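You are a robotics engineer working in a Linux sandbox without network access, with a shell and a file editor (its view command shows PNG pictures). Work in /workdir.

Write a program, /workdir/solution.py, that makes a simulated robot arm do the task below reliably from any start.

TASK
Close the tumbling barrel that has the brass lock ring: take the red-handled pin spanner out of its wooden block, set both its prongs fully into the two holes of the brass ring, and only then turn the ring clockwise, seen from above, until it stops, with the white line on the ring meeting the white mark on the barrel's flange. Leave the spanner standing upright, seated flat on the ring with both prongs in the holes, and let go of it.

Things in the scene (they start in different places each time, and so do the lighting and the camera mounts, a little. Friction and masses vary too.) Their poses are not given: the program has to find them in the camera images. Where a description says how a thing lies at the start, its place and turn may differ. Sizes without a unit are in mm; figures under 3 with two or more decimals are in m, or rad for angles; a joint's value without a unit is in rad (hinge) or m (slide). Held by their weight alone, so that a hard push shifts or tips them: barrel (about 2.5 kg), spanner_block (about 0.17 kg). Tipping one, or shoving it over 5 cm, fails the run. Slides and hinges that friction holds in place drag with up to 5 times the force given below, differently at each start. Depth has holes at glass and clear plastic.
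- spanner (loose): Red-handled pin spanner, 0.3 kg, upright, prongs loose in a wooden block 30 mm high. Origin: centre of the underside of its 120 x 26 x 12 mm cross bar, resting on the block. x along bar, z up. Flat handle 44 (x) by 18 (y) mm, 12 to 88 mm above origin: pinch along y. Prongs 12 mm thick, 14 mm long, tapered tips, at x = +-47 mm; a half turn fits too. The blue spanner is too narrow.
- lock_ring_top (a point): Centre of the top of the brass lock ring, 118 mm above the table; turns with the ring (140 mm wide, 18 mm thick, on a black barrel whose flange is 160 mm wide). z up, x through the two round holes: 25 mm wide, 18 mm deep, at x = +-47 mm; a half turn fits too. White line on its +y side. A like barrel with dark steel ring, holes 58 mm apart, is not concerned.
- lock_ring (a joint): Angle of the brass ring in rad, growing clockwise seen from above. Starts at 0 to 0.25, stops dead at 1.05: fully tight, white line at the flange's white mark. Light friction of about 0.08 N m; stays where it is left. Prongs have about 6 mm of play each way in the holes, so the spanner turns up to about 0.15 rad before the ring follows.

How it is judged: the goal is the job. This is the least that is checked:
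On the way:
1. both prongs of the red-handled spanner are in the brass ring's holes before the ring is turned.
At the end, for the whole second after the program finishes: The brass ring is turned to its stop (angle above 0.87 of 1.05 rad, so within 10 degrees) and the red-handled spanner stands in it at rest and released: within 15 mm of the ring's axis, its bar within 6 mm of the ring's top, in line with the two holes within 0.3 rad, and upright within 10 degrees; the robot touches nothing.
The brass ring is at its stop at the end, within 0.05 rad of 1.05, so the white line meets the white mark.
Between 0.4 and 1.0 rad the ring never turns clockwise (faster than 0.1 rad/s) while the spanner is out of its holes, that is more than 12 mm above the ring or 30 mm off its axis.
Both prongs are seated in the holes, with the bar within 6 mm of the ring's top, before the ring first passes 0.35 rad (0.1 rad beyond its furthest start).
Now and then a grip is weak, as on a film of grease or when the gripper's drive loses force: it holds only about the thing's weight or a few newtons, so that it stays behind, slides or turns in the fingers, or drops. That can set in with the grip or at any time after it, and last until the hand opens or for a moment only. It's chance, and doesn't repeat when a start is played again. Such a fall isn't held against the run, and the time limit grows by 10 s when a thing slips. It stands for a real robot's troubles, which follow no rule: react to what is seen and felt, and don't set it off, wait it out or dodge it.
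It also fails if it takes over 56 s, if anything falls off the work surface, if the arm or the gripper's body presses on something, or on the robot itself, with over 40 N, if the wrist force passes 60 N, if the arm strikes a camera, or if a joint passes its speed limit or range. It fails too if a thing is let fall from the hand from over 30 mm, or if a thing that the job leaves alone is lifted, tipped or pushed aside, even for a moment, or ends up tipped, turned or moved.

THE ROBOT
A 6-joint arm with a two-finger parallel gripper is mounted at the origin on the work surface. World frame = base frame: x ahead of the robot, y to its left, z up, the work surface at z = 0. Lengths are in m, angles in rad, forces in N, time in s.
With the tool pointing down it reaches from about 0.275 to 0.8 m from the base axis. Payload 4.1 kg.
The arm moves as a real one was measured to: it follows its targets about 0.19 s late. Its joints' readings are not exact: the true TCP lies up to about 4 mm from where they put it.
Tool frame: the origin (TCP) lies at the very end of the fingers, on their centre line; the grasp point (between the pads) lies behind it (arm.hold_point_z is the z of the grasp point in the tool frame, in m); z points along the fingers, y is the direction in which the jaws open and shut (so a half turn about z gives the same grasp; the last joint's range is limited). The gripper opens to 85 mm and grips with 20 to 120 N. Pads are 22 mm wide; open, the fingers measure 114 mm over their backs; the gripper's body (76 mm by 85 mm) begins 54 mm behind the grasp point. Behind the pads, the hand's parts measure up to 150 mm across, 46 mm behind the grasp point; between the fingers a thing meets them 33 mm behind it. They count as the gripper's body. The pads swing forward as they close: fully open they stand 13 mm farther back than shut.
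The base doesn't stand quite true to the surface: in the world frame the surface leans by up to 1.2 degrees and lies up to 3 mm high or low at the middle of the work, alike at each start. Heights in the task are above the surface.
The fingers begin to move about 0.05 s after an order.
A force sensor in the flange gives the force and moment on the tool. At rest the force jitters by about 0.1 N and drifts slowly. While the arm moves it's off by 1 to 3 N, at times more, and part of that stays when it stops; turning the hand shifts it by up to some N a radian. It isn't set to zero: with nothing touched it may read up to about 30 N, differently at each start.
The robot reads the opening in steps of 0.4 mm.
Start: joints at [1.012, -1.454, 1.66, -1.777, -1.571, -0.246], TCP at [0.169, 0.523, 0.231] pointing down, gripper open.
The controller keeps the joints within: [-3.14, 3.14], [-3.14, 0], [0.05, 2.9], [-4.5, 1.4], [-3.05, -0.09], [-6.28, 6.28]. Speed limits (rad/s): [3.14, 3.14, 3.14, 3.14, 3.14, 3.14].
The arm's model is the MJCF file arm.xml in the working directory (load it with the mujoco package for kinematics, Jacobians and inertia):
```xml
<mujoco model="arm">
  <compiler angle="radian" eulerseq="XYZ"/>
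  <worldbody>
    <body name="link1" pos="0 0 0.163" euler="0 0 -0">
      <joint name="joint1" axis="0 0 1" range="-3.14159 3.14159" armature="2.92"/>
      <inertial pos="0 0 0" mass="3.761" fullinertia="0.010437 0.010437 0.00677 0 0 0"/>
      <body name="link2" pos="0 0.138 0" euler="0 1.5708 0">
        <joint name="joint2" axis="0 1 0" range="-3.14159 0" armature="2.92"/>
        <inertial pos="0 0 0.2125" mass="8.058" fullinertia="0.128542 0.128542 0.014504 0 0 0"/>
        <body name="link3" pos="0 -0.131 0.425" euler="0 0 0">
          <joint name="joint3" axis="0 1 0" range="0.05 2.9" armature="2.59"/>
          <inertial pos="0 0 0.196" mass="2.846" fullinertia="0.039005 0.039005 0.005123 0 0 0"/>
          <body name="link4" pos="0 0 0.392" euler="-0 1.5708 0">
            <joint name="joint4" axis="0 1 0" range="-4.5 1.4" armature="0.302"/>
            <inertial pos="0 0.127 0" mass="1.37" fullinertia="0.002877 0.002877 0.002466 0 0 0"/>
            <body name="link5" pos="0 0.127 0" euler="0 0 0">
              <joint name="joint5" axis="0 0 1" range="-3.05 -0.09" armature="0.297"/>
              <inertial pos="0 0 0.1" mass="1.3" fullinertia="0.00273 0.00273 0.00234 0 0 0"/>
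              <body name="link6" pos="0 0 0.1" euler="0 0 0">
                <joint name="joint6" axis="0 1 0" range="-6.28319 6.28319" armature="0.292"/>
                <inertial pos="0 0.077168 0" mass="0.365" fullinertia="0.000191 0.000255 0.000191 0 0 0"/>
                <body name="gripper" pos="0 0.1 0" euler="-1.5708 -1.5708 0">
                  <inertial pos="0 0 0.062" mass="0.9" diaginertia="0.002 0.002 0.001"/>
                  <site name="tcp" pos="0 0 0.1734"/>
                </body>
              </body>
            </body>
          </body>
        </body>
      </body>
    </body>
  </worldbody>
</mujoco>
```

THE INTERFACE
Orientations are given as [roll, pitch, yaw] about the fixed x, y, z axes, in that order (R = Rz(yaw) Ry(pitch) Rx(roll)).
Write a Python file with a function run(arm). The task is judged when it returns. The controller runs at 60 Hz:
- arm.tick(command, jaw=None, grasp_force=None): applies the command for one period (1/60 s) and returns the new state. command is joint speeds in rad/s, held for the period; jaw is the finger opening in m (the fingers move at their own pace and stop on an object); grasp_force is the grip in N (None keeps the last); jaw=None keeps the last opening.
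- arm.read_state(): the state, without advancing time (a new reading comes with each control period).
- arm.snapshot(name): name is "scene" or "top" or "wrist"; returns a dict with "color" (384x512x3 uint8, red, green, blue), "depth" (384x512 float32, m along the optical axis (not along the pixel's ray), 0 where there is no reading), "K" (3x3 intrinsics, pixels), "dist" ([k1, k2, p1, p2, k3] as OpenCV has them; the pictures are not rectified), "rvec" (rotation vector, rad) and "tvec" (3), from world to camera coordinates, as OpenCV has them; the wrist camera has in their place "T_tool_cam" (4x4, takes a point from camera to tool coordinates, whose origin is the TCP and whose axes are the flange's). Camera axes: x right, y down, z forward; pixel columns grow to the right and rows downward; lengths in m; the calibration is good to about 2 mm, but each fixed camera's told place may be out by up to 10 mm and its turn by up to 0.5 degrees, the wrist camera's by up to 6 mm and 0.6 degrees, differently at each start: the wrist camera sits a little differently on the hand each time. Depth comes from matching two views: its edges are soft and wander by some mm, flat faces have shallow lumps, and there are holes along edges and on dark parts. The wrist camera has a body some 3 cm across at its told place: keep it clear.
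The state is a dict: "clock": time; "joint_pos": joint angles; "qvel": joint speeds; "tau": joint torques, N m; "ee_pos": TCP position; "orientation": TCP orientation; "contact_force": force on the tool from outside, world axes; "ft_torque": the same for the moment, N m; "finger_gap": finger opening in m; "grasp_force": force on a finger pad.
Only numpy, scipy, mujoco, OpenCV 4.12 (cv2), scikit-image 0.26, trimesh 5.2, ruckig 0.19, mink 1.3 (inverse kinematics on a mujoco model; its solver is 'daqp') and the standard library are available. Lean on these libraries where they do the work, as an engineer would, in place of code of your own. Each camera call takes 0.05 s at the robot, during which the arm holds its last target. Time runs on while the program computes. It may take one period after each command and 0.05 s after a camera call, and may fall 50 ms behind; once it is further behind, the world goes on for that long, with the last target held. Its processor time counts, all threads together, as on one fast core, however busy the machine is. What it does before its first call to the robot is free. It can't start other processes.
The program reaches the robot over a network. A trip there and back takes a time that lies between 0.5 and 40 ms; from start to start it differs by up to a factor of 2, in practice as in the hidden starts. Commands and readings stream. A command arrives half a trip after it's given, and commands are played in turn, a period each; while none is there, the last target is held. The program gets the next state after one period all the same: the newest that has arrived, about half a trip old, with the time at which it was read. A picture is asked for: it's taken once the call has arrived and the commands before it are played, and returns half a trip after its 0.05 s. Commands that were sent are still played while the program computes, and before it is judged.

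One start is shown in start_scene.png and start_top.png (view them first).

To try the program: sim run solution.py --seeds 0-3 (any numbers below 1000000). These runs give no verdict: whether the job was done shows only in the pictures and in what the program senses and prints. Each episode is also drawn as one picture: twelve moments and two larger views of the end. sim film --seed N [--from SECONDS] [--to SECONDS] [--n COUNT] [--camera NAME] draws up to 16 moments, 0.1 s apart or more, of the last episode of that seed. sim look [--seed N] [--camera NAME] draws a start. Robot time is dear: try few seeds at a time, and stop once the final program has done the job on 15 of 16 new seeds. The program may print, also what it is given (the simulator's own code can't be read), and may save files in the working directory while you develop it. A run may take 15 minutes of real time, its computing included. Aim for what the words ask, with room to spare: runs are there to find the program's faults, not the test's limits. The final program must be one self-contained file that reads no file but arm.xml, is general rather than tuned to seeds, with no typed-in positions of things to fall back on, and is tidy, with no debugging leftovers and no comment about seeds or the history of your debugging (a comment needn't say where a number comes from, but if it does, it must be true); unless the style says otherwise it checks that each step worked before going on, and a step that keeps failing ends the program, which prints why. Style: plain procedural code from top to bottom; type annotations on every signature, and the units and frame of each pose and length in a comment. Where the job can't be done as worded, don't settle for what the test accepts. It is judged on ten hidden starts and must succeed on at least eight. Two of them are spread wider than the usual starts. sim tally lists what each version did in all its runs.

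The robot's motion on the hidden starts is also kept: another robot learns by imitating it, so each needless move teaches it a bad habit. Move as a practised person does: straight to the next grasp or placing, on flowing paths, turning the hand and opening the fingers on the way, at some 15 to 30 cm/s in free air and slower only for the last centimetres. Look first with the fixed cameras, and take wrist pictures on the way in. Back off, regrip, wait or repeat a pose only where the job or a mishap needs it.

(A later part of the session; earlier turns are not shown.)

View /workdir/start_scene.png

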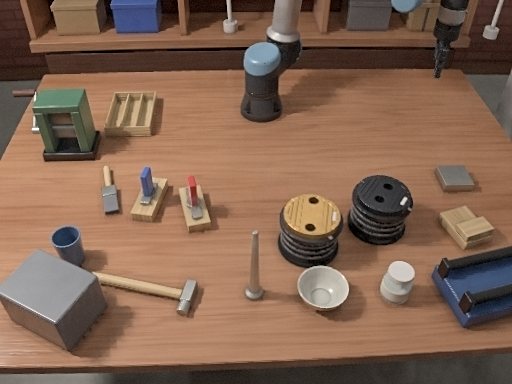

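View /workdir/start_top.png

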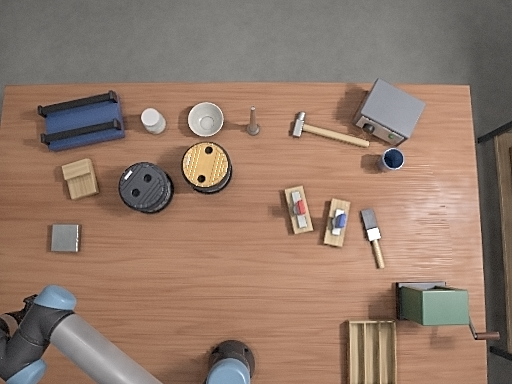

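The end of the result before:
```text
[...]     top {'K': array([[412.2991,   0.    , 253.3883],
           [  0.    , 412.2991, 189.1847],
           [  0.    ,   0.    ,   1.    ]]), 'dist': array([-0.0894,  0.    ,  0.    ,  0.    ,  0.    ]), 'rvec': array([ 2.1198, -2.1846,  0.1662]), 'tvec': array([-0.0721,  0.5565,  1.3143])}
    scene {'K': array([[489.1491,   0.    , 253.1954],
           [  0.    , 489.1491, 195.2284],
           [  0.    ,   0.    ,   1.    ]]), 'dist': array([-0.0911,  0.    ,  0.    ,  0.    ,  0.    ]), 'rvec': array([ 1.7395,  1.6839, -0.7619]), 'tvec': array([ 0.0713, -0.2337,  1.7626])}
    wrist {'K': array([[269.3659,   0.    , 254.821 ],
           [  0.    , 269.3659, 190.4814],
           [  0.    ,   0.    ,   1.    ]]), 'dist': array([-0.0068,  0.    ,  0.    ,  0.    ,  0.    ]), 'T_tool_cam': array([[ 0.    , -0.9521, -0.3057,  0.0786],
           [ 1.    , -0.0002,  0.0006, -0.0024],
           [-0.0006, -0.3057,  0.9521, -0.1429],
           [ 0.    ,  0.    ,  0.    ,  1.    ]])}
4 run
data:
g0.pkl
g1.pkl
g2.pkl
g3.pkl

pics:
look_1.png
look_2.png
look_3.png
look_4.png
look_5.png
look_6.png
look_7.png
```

```bash
cd /workdir; cat > dev/v.py <<'E'
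import pickle,cv2,numpy as np
def cloud(s):
    h,w=s['depth'].shape
    uv=np.stack(np.meshgrid(np.arange(w),np.arange(h)),-1).reshape(-1,1,2).astype(np.float32)
    n=cv2.undistortPoints(uv,s['K'],s['dist']).reshape(h,w,2)
    P=np.dstack([n,np.ones((h,w))])*s['depth'][...,None]
    R=cv2.Rodrigues(s['rvec'])[0]
    return (P-s['tvec'])@R
rows=[]
for i in range(4):
    d=pickle.load(open(f'data/g{i}.pkl','rb'))
    s=d['top'];P=cloud(s)
    print(-cv2.Rodrigues(s['rvec'])[0].T@s['tvec'],-cv2.Rodrigues(d['scene']['rvec'])[0].T@d['scene']['tvec'])
    z=cv2.applyColorMap(np.clip((P[...,2]+.02)/.17*255,0,255).astype(np.uint8),cv2.COLORMAP_TURBO);z[s['depth']==0]=0
    rows.append(cv2.resize(np.hstack([s['color'][130:260,80:360,::-1],z[130:260,80:360]]),None,fx=3,fy=3,interpolation=cv2.INTER_NEAREST))
cv2.imwrite('m.png',np.vstack(rows))
E
python dev/v.py
```

View /workdir/m.png

```text
[ 0.37534983 -0.07711658  1.39648188] [ 1.45183824 -0.10957904  0.98610758]
[ 0.345251   -0.04246565  1.35908067] [ 1.44797253 -0.118522    0.99236942]
[ 0.36142021 -0.07068498  1.38086247] [ 1.47640675 -0.12160859  0.9857743 ]
[ 0.34655026 -0.07296017  1.36519936] [ 1.43335771 -0.11105734  0.98615971]
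```

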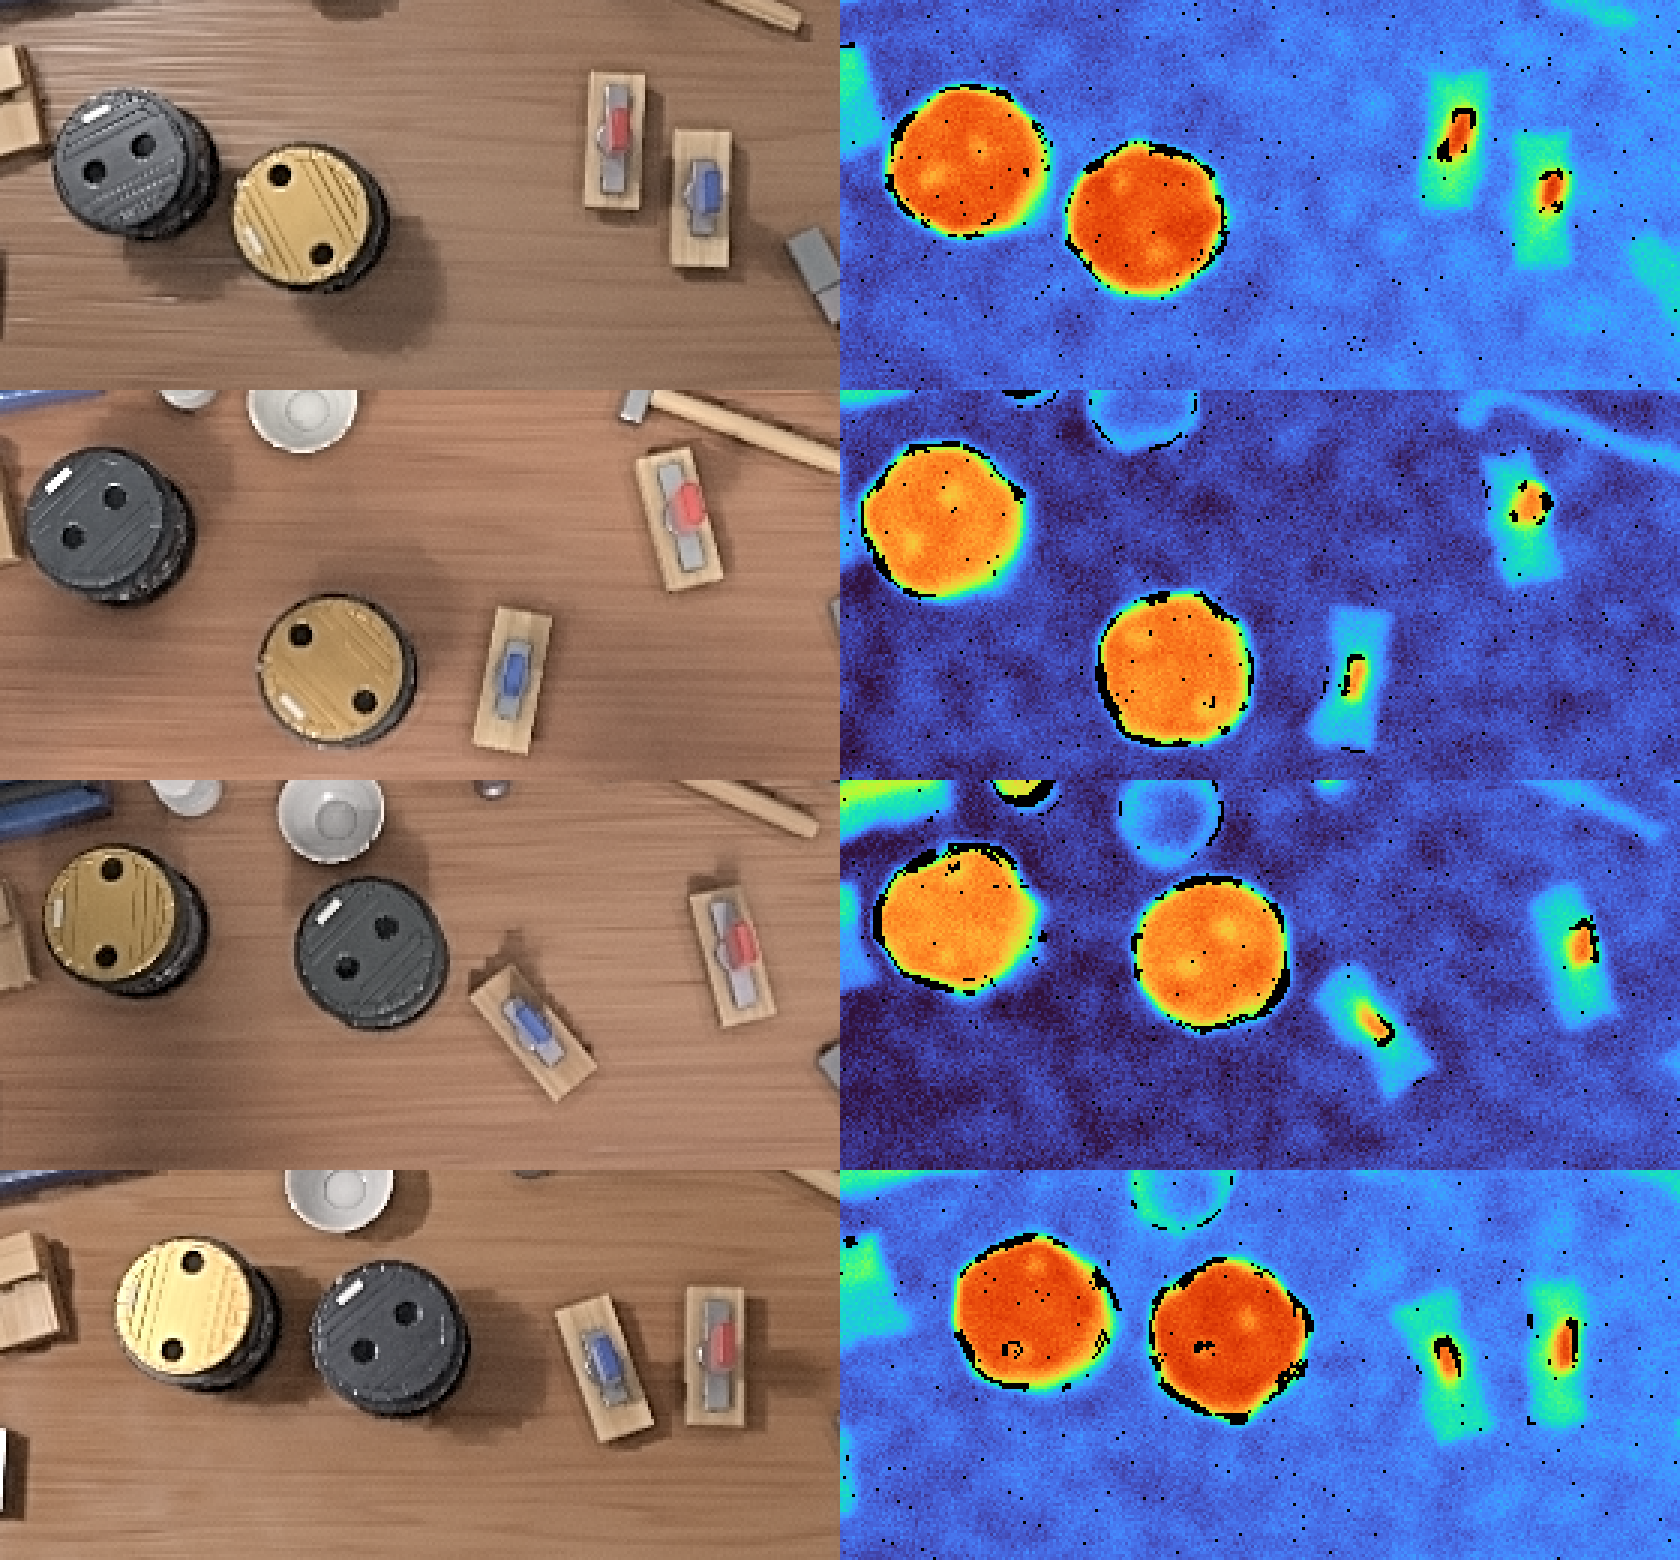

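```bash
cd /workdir; cat > dev/explore.py <<'E'
import pickle, os, time, numpy as np, mujoco, cv2
from ruckig import Ruckig, InputParameter, OutputParameter, Result
from scipy.spatial.transform import Rotation as Rot
M=mujoco.MjModel.from_xml_path('arm.xml');D=mujoco.MjData(M)
def fk(q):
    D.qpos[:]=q;mujoco.mj_kinematics(M,D);mujoco.mj_comPos(M,D)
    T=np.eye(4);T[:3,:3]=D.site_xmat[0].reshape(3,3);T[:3,3]=D.site_xpos[0];return T
def ik(T,q):
    J=np.zeros((6,6))
    for _ in range(3):
        C=fk(q);mujoco.mj_jacSite(M,D,J[:3],J[3:],0)
        e=np.r_[T[:3,3]-C[:3,3],Rot.from_matrix(T[:3,:3]@C[:3,:3].T).as_rotvec()]
        q=q+np.linalg.solve(J,e)
    return q
def pose(p):
    T=np.eye(4);T[:3,3]=p[:3];T[:3,:3]=Rot.from_euler('xyz',[np.pi,0,p[3]]).as_matrix();return T
def cloud(s):
    h,w=s['depth'].shape
    uv=np.stack(np.meshgrid(np.arange(w),np.arange(h)),-1).reshape(-1,1,2).astype(np.float32)
    n=cv2.undistortPoints(uv,s['K'],s['dist']).reshape(h,w,2)
    P=np.dstack([n,np.ones((h,w))])*s['depth'][...,None]
    return (P-s['tvec'])@cv2.Rodrigues(s['rvec'])[0]
def run(arm):
    top=arm.snapshot('top');P=cloud(top);c=top['color'].astype(float)
    ok=(top['depth']>0)&(P[...,2]>.07)&(P[...,2]<.14)&(P[...,0]>.3)&(P[...,0]<.7)&(abs(P[...,1])<.4)
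    red=ok&(c[...,0]>1.7*c[...,1])&(c[...,0]>1.5*c[...,2])&(c[...,0]>90)
    br=ok&(c[...,1]>1.35*c[...,2])&(c[...,1]>.65*c[...,0])&(c[...,0]>90)
    sp=np.median(P[red],0);rg=np.median(P[br],0)
    b=(top['depth']>0)&(P[...,2]>.018)&(P[...,2]<.06)&(np.linalg.norm(P[...,:2]-sp[:2],axis=-1)<.06)
    w,v=np.linalg.eigh(np.cov(P[b][:,:2].T));yaw=np.arctan(v[1,1]/v[0,1])
    print(sp,rg,yaw)
    s=arm.read_state();q=s['joint_pos'].copy();p=np.r_[fk(q)[:3,3],s['orientation'][2]]
    log=[];pics=[]
    def snap(tag):
        a=arm.read_state();im=arm.snapshot('wrist');b=arm.read_state();pics.append((tag,im,a,b,len(log)))
    def go(g,v=.25,at=(),jaw=None,f=None,hold=25):
        nonlocal q,p
        r=Ruckig(4,1/60);i=InputParameter(4);o=OutputParameter(4)
        i.current_position=list(p);i.target_position=list(g);i.max_velocity=[v,v,v,1.2];i.max_acceleration=[.8,.8,.8,4];i.max_jerk=[5,5,5,25]
        k=0;res=Result.Working
        while res==Result.Working:
            res=r.update(i,o);o.pass_to_input(i);p=np.array(o.new_position);qn=ik(pose(p),q)
            log.append((arm.tick((qn-q)*60,jaw,f),qn));q=qn;k+=1
            if k in at:snap('mov')
        for _ in range(hold):log.append((arm.tick(np.zeros(6),jaw,f),q))
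    go([rg[0]-.02,rg[1],.24,.5],at=(50,65,80));snap('ring')
    go([sp[0],sp[1],.19,yaw],at=(25,45,65,85));snap('sp19')
    go([sp[0],sp[1],.14,yaw]);snap('sp14')
    go([sp[0],sp[1],.078,yaw],v=.1);snap('sp078')
    go(p,jaw=0.,f=60,hold=60);snap('grip')
    go([sp[0],sp[1],.215,yaw]);snap('lift')
    go([rg[0],rg[1]-.07,.215,.3]);snap('near')
    go([rg[0],rg[1],.215,.3]);snap('over')
    pickle.dump((top,pics,log),open(f'data/e{len(os.listdir("data"))}.pkl','wb'))
E
sim run dev/explore.py --seeds 1-2; ls data pics
```

```text
seed 1: ran (15.4 s)
  peaks (forces smoothed over 0.04 s; joint_speed as a share of its limit): {'wrist_N': 7.22, 'joint_speed': 0.22}
  printed:
    [ 0.60451338 -0.25791569  0.10047831] [0.4309907  0.10578456 0.10754783] 0.21228663330163824
seed 2: ran (16.88 s, 0.05 s of it while the program computed)
  peaks (forces smoothed over 0.04 s; joint_speed as a share of its limit): {'wrist_N': 5.16, 'joint_speed': 0.18}
  printed:
    [ 0.53234292 -0.26268498  0.11398451] [0.57248569 0.29087268 0.11890396] -0.026706145143505704
seed 1 drawn, picture: /workdir/pics/film_6_1.png
seed 2 drawn, picture: /workdir/pics/film_6_2.png
2 run
data:
e4.pkl
e5.pkl
g0.pkl
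g1.pkl
g2.pkl
g3.pkl

pics:
film_6_1.png
film_6_2.png
look_1.png
look_2.png
look_3.png
look_4.png
look_5.png
look_6.png
look_7.png
```

```bash
cd /workdir; cat > dev/v2.py <<'E'
import pickle,cv2,numpy as np,sys
top,pics,log=pickle.load(open(sys.argv[1],'rb'))
ims=[]
for t,im,a,b,n in pics:
    print(t,a['clock'],b['clock'],a['ee_pos'].round(4),b['ee_pos'].round(4),b['finger_gap'],b['grasp_force'],b['contact_force'].round(2))
    c=im['color'][...,::-1].copy();cv2.putText(c,t,(5,20),0,.7,(0,255,0),2);ims.append(c)
ims+=[ims[0]*0]*(-len(ims)%4)
cv2.imwrite('m.png',np.vstack([np.hstack(ims[i:i+4]) for i in range(0,len(ims),4)]))
E
python dev/v2.py data/e4.pkl
```

View /workdir/m.png

View /workdir/pics/film_6_1.png

```text
mov 0.8917 0.95 [0.2345 0.4209 0.2342] [0.2423 0.4065 0.2345] 0.0855 0.0 [ 0.57 -6.01 -2.39]
mov 1.2 1.2667 [0.2688 0.3562 0.2352] [0.2771 0.3409 0.2354] 0.0855 0.0 [ 0.33 -6.07 -1.82]
mov 1.5167 1.5833 [0.3022 0.2935 0.2361] [0.3104 0.2783 0.2364] 0.0855 0.0 [-0.52 -5.73 -3.03]
ring 2.8167 2.875 [0.4109 0.1059 0.24  ] [0.4109 0.1058 0.24  ] 0.0855 0.0 [-2.01 -5.39 -2.58]
mov 3.2917 3.35 [0.4227 0.0925 0.2356] [0.4285 0.0841 0.2341] 0.0855 0.0 [-2.6  -6.25 -2.49]
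mov 3.6833 3.75 [0.4608 0.0236 0.2264] [0.4685 0.0077 0.2246] 0.0855 0.0 [-0.4  -6.19 -2.57]
mov 4.0833 4.15 [ 0.5007 -0.0596  0.2171] [ 0.5084 -0.0755  0.2154] 0.0855 0.0 [-1.57 -6.69 -1.92]
mov 4.4833 4.5417 [ 0.5405 -0.143   0.2079] [ 0.5472 -0.157   0.2063] 0.0855 0.0 [-1.66 -5.84 -1.65]
sp19 5.475 5.5333 [ 0.6044 -0.2578  0.19  ] [ 0.6044 -0.2579  0.19  ] 0.0855 0.0 [-2.77 -5.46 -1.84]
sp14 6.65 6.7167 [ 0.6045 -0.258   0.1401] [ 0.6045 -0.258   0.1401] 0.0855 0.0 [-2.6  -5.58 -2.22]
sp078 8.05 8.1167 [ 0.6045 -0.2579  0.0781] [ 0.6045 -0.2579  0.078 ] 0.0855 0.0 [-2.82 -5.83 -1.7 ]
grip 9.1333 9.1917 [ 0.6048 -0.2582  0.0785] [ 0.6047 -0.2583  0.0786] 0.01725 59.4936203956604 [-2.78 -6.79  2.27]
lift 10.6417 10.7 [ 0.6044 -0.2579  0.2145] [ 0.6044 -0.2578  0.2145] 0.01725 58.48841071128845 [-2.56 -5.52 -6.1 ]
near 12.7667 12.8333 [0.4309 0.0357 0.2147] [0.4308 0.0357 0.2147] 0.01725 58.421058654785156 [-2.55 -5.78 -5.96]
over 14.0333 14.1 [0.4308 0.1057 0.2147] [0.4308 0.1057 0.2147] 0.01725 58.422319293022156 [-2.77 -5.57 -6.23]
```

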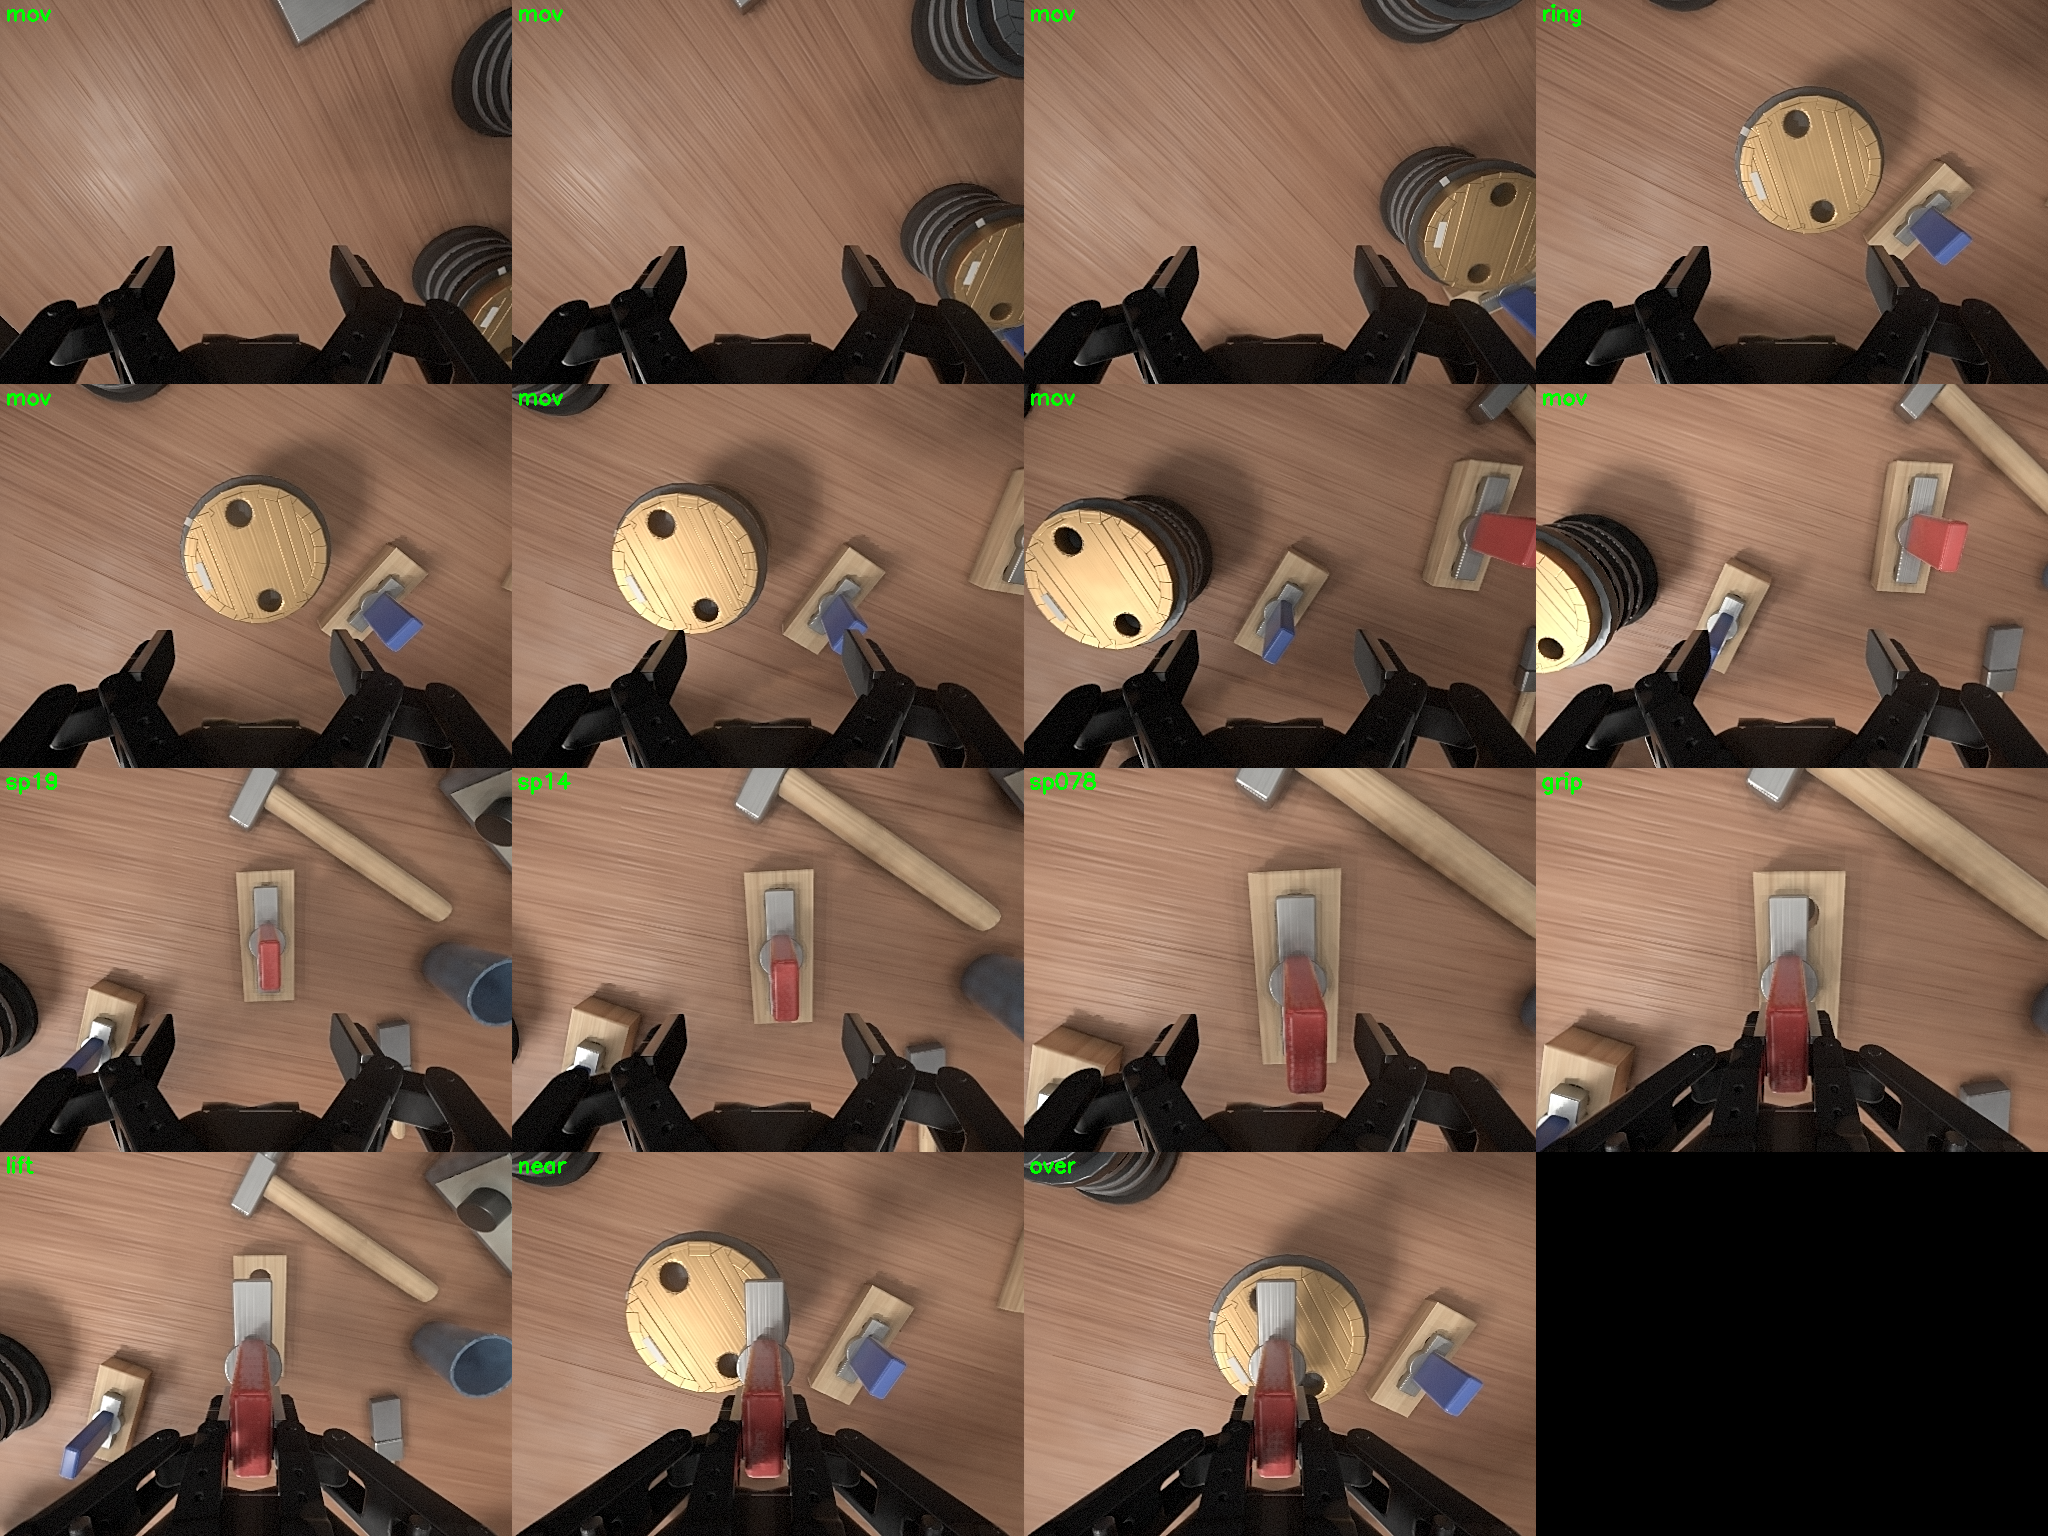

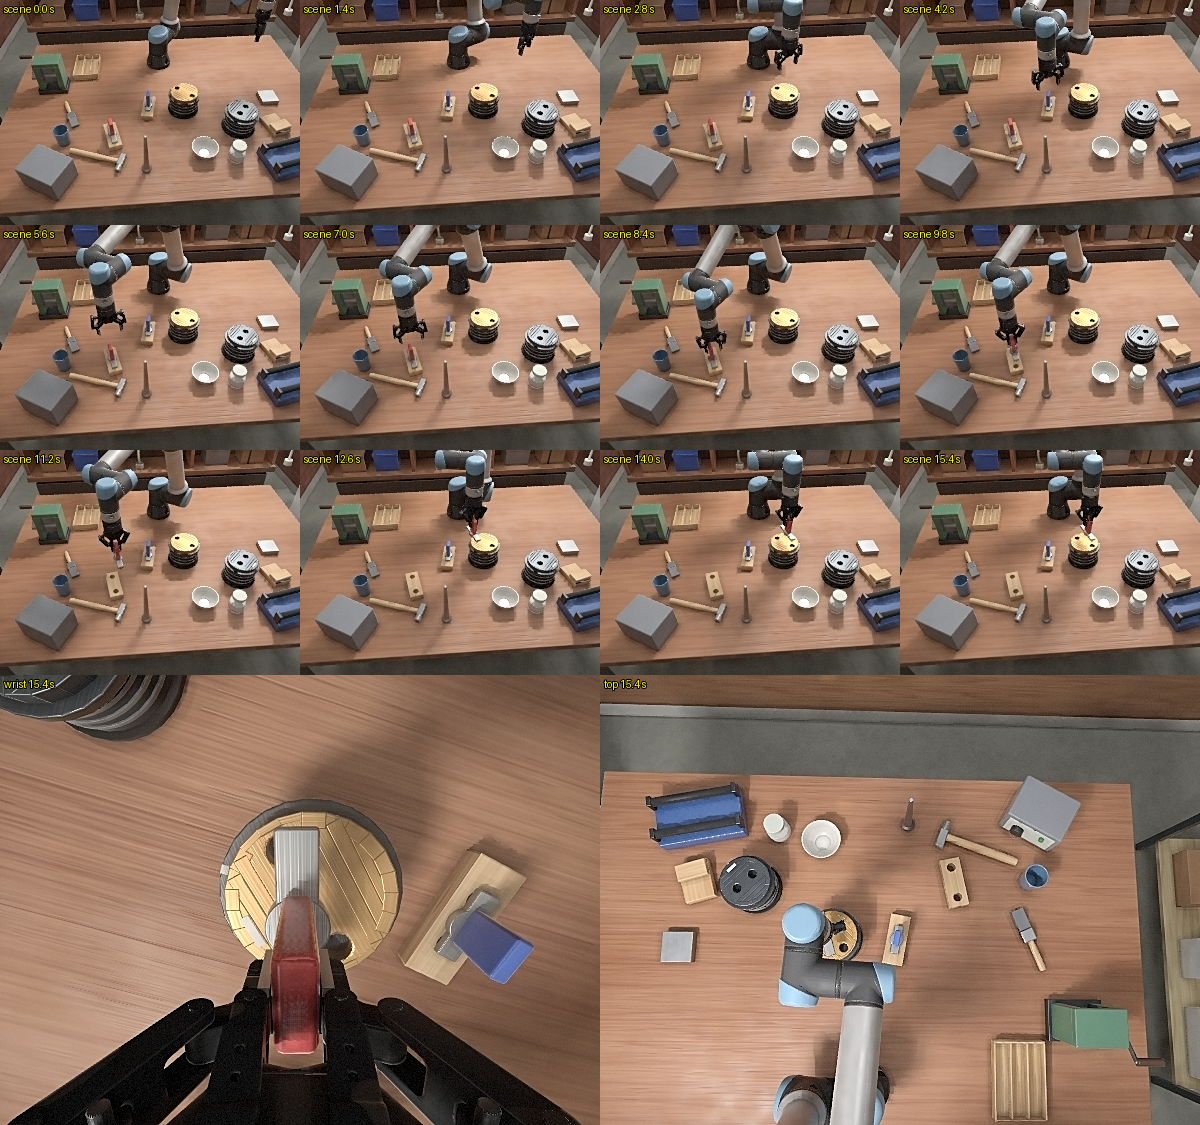

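```bash
cd /workdir; cat > dev/v3.py <<'E'
import pickle,cv2,numpy as np,sys
sys.path.insert(0,'dev')
from explore import fk
rows=[]
for f in ('data/e4.pkl','data/e5.pkl'):
  top,pics,log=pickle.load(open(f,'rb'))
  A=[];B=[]
  for t,s,a,b,n in pics:
    if t not in('ring','sp19','sp14','near'):continue
    h,w=s['depth'].shape
    uv=np.stack(np.meshgrid(np.arange(w),np.arange(h)),-1).reshape(-1,1,2).astype(np.float32)
    n=cv2.undistortPoints(uv,s['K'],s['dist']).reshape(h,w,2)
    P=np.dstack([n,np.ones((h,w))])*s['depth'][...,None]
    T=fk(a['joint_pos'])@s['T_tool_cam'];P=P@T[:3,:3].T+T[:3,3]
    z=cv2.applyColorMap(np.clip((P[...,2]+.01)/.26*255,0,255).astype(np.uint8),cv2.COLORMAP_TURBO);z[s['depth']==0]=0
    sl=np.s_[70:340,100:360]
    A.append(s['color'][sl][...,::-1]);B.append(z[sl])
    if t!='ring':print(t,(P[100:330:8,255 if t=='near' else 268,2]*1000).round().astype(int))
  rows+=[np.hstack(A),np.hstack(B)]
cv2.imwrite('m.png',cv2.resize(np.vstack(rows),None,fx=1.8,fy=1.8,interpolation=cv2.INTER_CUBIC))
import matplotlib
E
python dev/v3.py
python - <<'E'
import pickle,numpy as np,sys
sys.path.insert(0,'dev')
from explore import fk
np.set_printoptions(precision=4,suppress=True,linewidth=200)
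top,pics,log=pickle.load(open('data/e4.pkl','rb'))
for i in list(range(0,100,2)):
    s,q=log[i];print(i,s['clock'],fk(q)[1,3].round(4),s['ee_pos'][1].round(4),s['qvel'][0].round(3))
n=[p[4] for p in pics if p[0]=='sp078'][0]
for i in range(n,n+130,3):
    s,q=log[i];print(i,s['clock'],s['finger_gap'],round(s['grasp_force'],1),s['ee_pos'],s['contact_force'],s['ft_torque'])
E
```

View /workdir/m.png

```text
sp19 [  9  38  40  50  49  49  51  57  94 122 125 125 127 126 125 124  36   7
   8   8   8   7   7   9   7   7   6   7   6]
sp14 [  9  37 283  49  50  48  50  49  52  77 101 118 124 126 127 126 126 126
 126 122   7   7   8   7   7   8   7   6   7]
near [  5 358 102 119 185 187 185 187 186 186 186 192 208 220 233 241 250 256
 260 262 262 262 262 262 262 262 262 261 259]
sp19 [  7   8  36  36  48  47  48  49  48  78 101 123 122 123 123 333 116  36
   4   3   4   2   4   3   3   3   2   3   2]
sp14 [  7   6  37  36  41  48  48  48  48  48  55  81 100 119 123 124 124 123
 124 123 124   4   4   4   4   4   2   3   3]
near [ -2   0   0   8  60 129 184 183 185 184 184 183 184 194 205 217 227 236
 244 252 256 259 260 261 260 260 260 260 260]
0 0.075 0.5233 0.5233 0.0
2 0.1083 0.5232 0.5233 0.0
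4 0.1417 0.5228 0.5233 0.001
6 0.175 0.522 0.5233 -0.001
8 0.2083 0.5205 0.5232 -0.003
10 0.2417 0.5182 0.523 -0.019
12 0.275 0.515 0.5226 -0.04
14 0.3083 0.5109 0.5219 -0.07
16 0.3417 0.5059 0.5208 -0.111
18 0.375 0.5001 0.519 -0.156
20 0.4083 0.4933 0.5167 -0.2
22 0.4417 0.4859 0.5137 -0.246
24 0.475 0.4781 0.5099 -0.296
26 0.5083 0.4699 0.5053 -0.335
28 0.5417 0.4615 0.5 -0.375
30 0.575 0.4532 0.494 -0.414
32 0.6083 0.4449 0.4874 -0.443
34 0.6417 0.4365 0.4804 -0.465
36 0.675 0.4282 0.473 -0.488
38 0.7083 0.4199 0.4653 -0.506
40 0.7417 0.4115 0.4575 -0.524
42 0.775 0.4032 0.4495 -0.538
44 0.8083 0.3949 0.4414 -0.554
46 0.8417 0.3865 0.4332 -0.568
48 0.875 0.3782 0.425 -0.577
50 0.9667 0.3699 0.4025 -0.555
52 1.0 0.3615 0.3955 -0.465
54 1.0333 0.3532 0.3894 -0.435
56 1.0667 0.3449 0.3835 -0.457
58 1.1 0.3365 0.3773 -0.492
60 1.1333 0.3282 0.3706 -0.532
62 1.1667 0.3199 0.3636 -0.565
64 1.2 0.3115 0.3562 -0.594
66 1.3 0.3032 0.3338 -0.52
68 1.3333 0.2949 0.328 -0.449
70 1.3667 0.2865 0.3226 -0.451
72 1.4 0.2782 0.3169 -0.49
74 1.4333 0.2699 0.3108 -0.536
76 1.4667 0.2615 0.3041 -0.576
78 1.5 0.2532 0.2971 -0.614
80 1.6 0.2449 0.2747 -0.598
82 1.6333 0.2365 0.2683 -0.495
84 1.6667 0.2282 0.2628 -0.459
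86 1.7 0.2199 0.2573 -0.489
88 1.7333 0.2115 0.2515 -0.531
90 1.7667 0.2032 0.2451 -0.572
92 1.8 0.1949 0.2383 -0.607
94 1.8333 0.1865 0.2311 -0.636
96 1.8667 0.1782 0.2236 -0.659
98 1.9 0.1699 0.2159 -0.673
442 8.1333 0.0855 0.0 [ 0.6045 -0.258   0.0781] [-2.6117 -5.5919 -2.0148] [-0.0359  0.0393 -0.0971]
445 8.1833 0.08475 0.0 [ 0.6045 -0.2579  0.078 ] [-2.1689 -5.7221 -2.01  ] [-0.0532  0.0418 -0.1026]
448 8.2333 0.07875 0.0 [ 0.6045 -0.2579  0.078 ] [-2.4472 -5.5361 -2.1282] [-0.0388  0.0438 -0.0877]
451 8.2833 0.07200000000000001 0.0 [ 0.6045 -0.2579  0.078 ] [-2.6404 -5.6153 -2.0258] [-0.0607  0.0512 -0.1214]
454 8.3333 0.06525 0.0 [ 0.6045 -0.2579  0.078 ] [-2.5091 -5.752  -1.9037] [-0.0336  0.0444 -0.0936]
457 8.3833 0.05775 0.0 [ 0.6045 -0.2579  0.078 ] [-2.5612 -5.6787 -1.8838] [-0.0459  0.04   -0.0865]
460 8.4333 0.05025 0.0 [ 0.6045 -0.2579  0.078 ] [-2.5133 -5.43   -2.0117] [-0.0346  0.0398 -0.0863]
463 8.4833 0.04275 0.3 [ 0.6046 -0.2581  0.0781] [-2.3045 -5.8829 -1.3032] [-0.1566 -0.0041 -0.0821]
466 8.5333 0.034875 1.2 [ 0.6046 -0.2582  0.0782] [-2.2486 -7.4669  0.1379] [-0.6064 -0.175  -0.1009]
469 8.5833 0.027 1.2 [ 0.6047 -0.2582  0.0783] [-2.7562 -7.5591  0.1465] [-0.6466  0.0061 -0.081 ]
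472 8.6333 0.01875 1.0 [ 0.6046 -0.2583  0.0783] [-2.7498 -7.4286  0.202 ] [-0.5802 -0.0126 -0.0625]
475 8.6833 0.01725 59.5 [ 0.6047 -0.2583  0.0785] [-3.0952 -6.8149  1.0376] [-0.5231  0.0553 -0.105 ]
478 8.7333 0.01725 59.5 [ 0.6047 -0.2583  0.0785] [-2.6314 -6.7787  2.1723] [-0.4944  0.0331 -0.1076]
481 8.7833 0.01725 59.5 [ 0.6047 -0.2583  0.0786] [-2.9769 -6.7579  2.1658] [-0.4825  0.0394 -0.101 ]
484 8.8333 0.01725 59.5 [ 0.6047 -0.2582  0.0785] [-2.9567 -6.7078  2.4608] [-0.4956  0.043  -0.1058]
487 8.8833 0.01725 59.5 [ 0.6047 -0.2583  0.0785] [-2.8705 -6.7866  2.2781] [-0.5042  0.017  -0.1018]
490 8.9333 0.01725 59.5 [ 0.6047 -0.2583  0.0785] [-2.8865 -6.9005  2.1905] [-0.5144  0.031  -0.1183]
493 8.9833 0.01725 59.5 [ 0.6047 -0.2583  0.0786] [-2.8525 -6.5855  2.2063] [-0.4934  0.038  -0.1124]
496 9.0333 0.01725 59.5 [ 0.6047 -0.2583  0.0786] [-2.4883 -7.0636  2.2237] [-0.5143  0.0478 -0.1251]
499 9.0833 0.01725 59.5 [ 0.6047 -0.2583  0.0785] [-2.8623 -6.7584  2.2268] [-0.5248  0.0289 -0.1193]
502 9.1333 0.01725 59.5 [ 0.6048 -0.2582  0.0785] [-2.8579 -6.7172  2.0732] [-0.512   0.0344 -0.1057]
505 9.2417 0.01725 59.5 [ 0.6048 -0.2583  0.0786] [-2.9825 -6.6091  2.1614] [-0.4934  0.0399 -0.1099]
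508 9.2917 0.01725 59.5 [ 0.6047 -0.2583  0.0786] [-3.0356 -6.4588  2.0986] [-0.5358  0.0311 -0.0966]
511 9.3417 0.01725 59.3 [ 0.6047 -0.2582  0.0786] [-2.2757 -7.5217  0.1296] [-0.6523 -0.1915 -0.086 ]
514 9.3917 0.01725 58.7 [ 0.6046 -0.2581  0.0787] [-2.0576 -6.5678 -4.3114] [-0.3491 -0.179  -0.1028]
517 9.4417 0.01725 58.5 [ 0.6043 -0.2579  0.0791] [-2.9541 -6.1306 -6.8336] [-0.1681  0.0297 -0.0879]
520 9.4917 0.01725 58.4 [ 0.6042 -0.2578  0.0808] [-2.6977 -5.819  -7.5706] [-0.2096  0.0479 -0.092 ]
523 9.5417 0.01725 58.5 [ 0.6041 -0.2577  0.0839] [-2.6676 -5.5733 -7.4397] [-0.1758  0.0317 -0.094 ]
526 9.5917 0.01725 58.5 [ 0.6042 -0.2577  0.0887] [-2.8605 -5.3671 -7.1478] [-0.0827  0.0569 -0.0896]
529 9.6417 0.01725 58.5 [ 0.6042 -0.2578  0.0953] [-2.852  -5.9597 -7.7415] [-0.0646  0.0731 -0.1041]
532 9.6917 0.01725 58.5 [ 0.6043 -0.2578  0.1036] [-2.0453 -5.366  -6.9966] [-0.0696  0.0551 -0.0952]
535 9.7417 0.01725 58.5 [ 0.6044 -0.2578  0.1132] [-2.3808 -5.8903 -6.3423] [-0.0926  0.0627 -0.094 ]
538 9.7917 0.01725 58.5 [ 0.6046 -0.258   0.1239] [-2.6769 -6.379  -5.9936] [-0.0681  0.0749 -0.0954]
541 9.8417 0.01725 58.5 [ 0.6047 -0.2581  0.1354] [-2.5773 -5.9537 -5.9503] [-0.0812  0.0489 -0.0847]
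544 9.8917 0.01725 58.5 [ 0.6048 -0.2581  0.1471] [-2.45   -5.9964 -6.2866] [-0.0775  0.0807 -0.0919]
547 9.9417 0.01725 58.5 [ 0.6049 -0.2582  0.159 ] [-2.777  -5.711  -6.5625] [-0.0591  0.0604 -0.0977]
550 9.9917 0.01725 58.5 [ 0.6049 -0.2582  0.1703] [-2.8822 -5.5137 -6.3507] [-0.068   0.0514 -0.0855]
553 10.0417 0.01725 58.5 [ 0.6049 -0.2582  0.1808] [-1.8223 -6.0531 -5.0917] [-0.0833  0.0287 -0.1039]
556 10.0917 0.01725 58.5 [ 0.6049 -0.2582  0.19  ] [-2.1303 -5.5115 -5.3895] [-0.0769  0.0501 -0.0813]
559 10.1417 0.01725 58.5 [ 0.6048 -0.2582  0.1975] [-2.0975 -6.2271 -4.7068] [-0.0736  0.0564 -0.1032]
562 10.1917 0.01725 58.5 [ 0.6048 -0.2581  0.2034] [-2.5004 -4.9824 -4.7705] [-0.0558  0.0375 -0.0944]
565 10.2417 0.01725 58.5 [ 0.6047 -0.258   0.2076] [-2.7143 -5.6571 -4.9461] [-0.0707  0.0694 -0.0882]
568 10.2917 0.01725 58.5 [ 0.6046 -0.258   0.2103] [-2.0703 -5.8947 -5.5604] [-0.0703  0.0731 -0.0809]
571 10.3417 0.01725 58.5 [ 0.6045 -0.2579  0.2121] [-2.3721 -5.7536 -5.8793] [-0.0548  0.0686 -0.0976]
Traceback (most recent call last):
  File "/workdir/dev/v3.py", line 21, in <module>
    import matplotlib
ModuleNotFoundError: No module named 'matplotlib'
```

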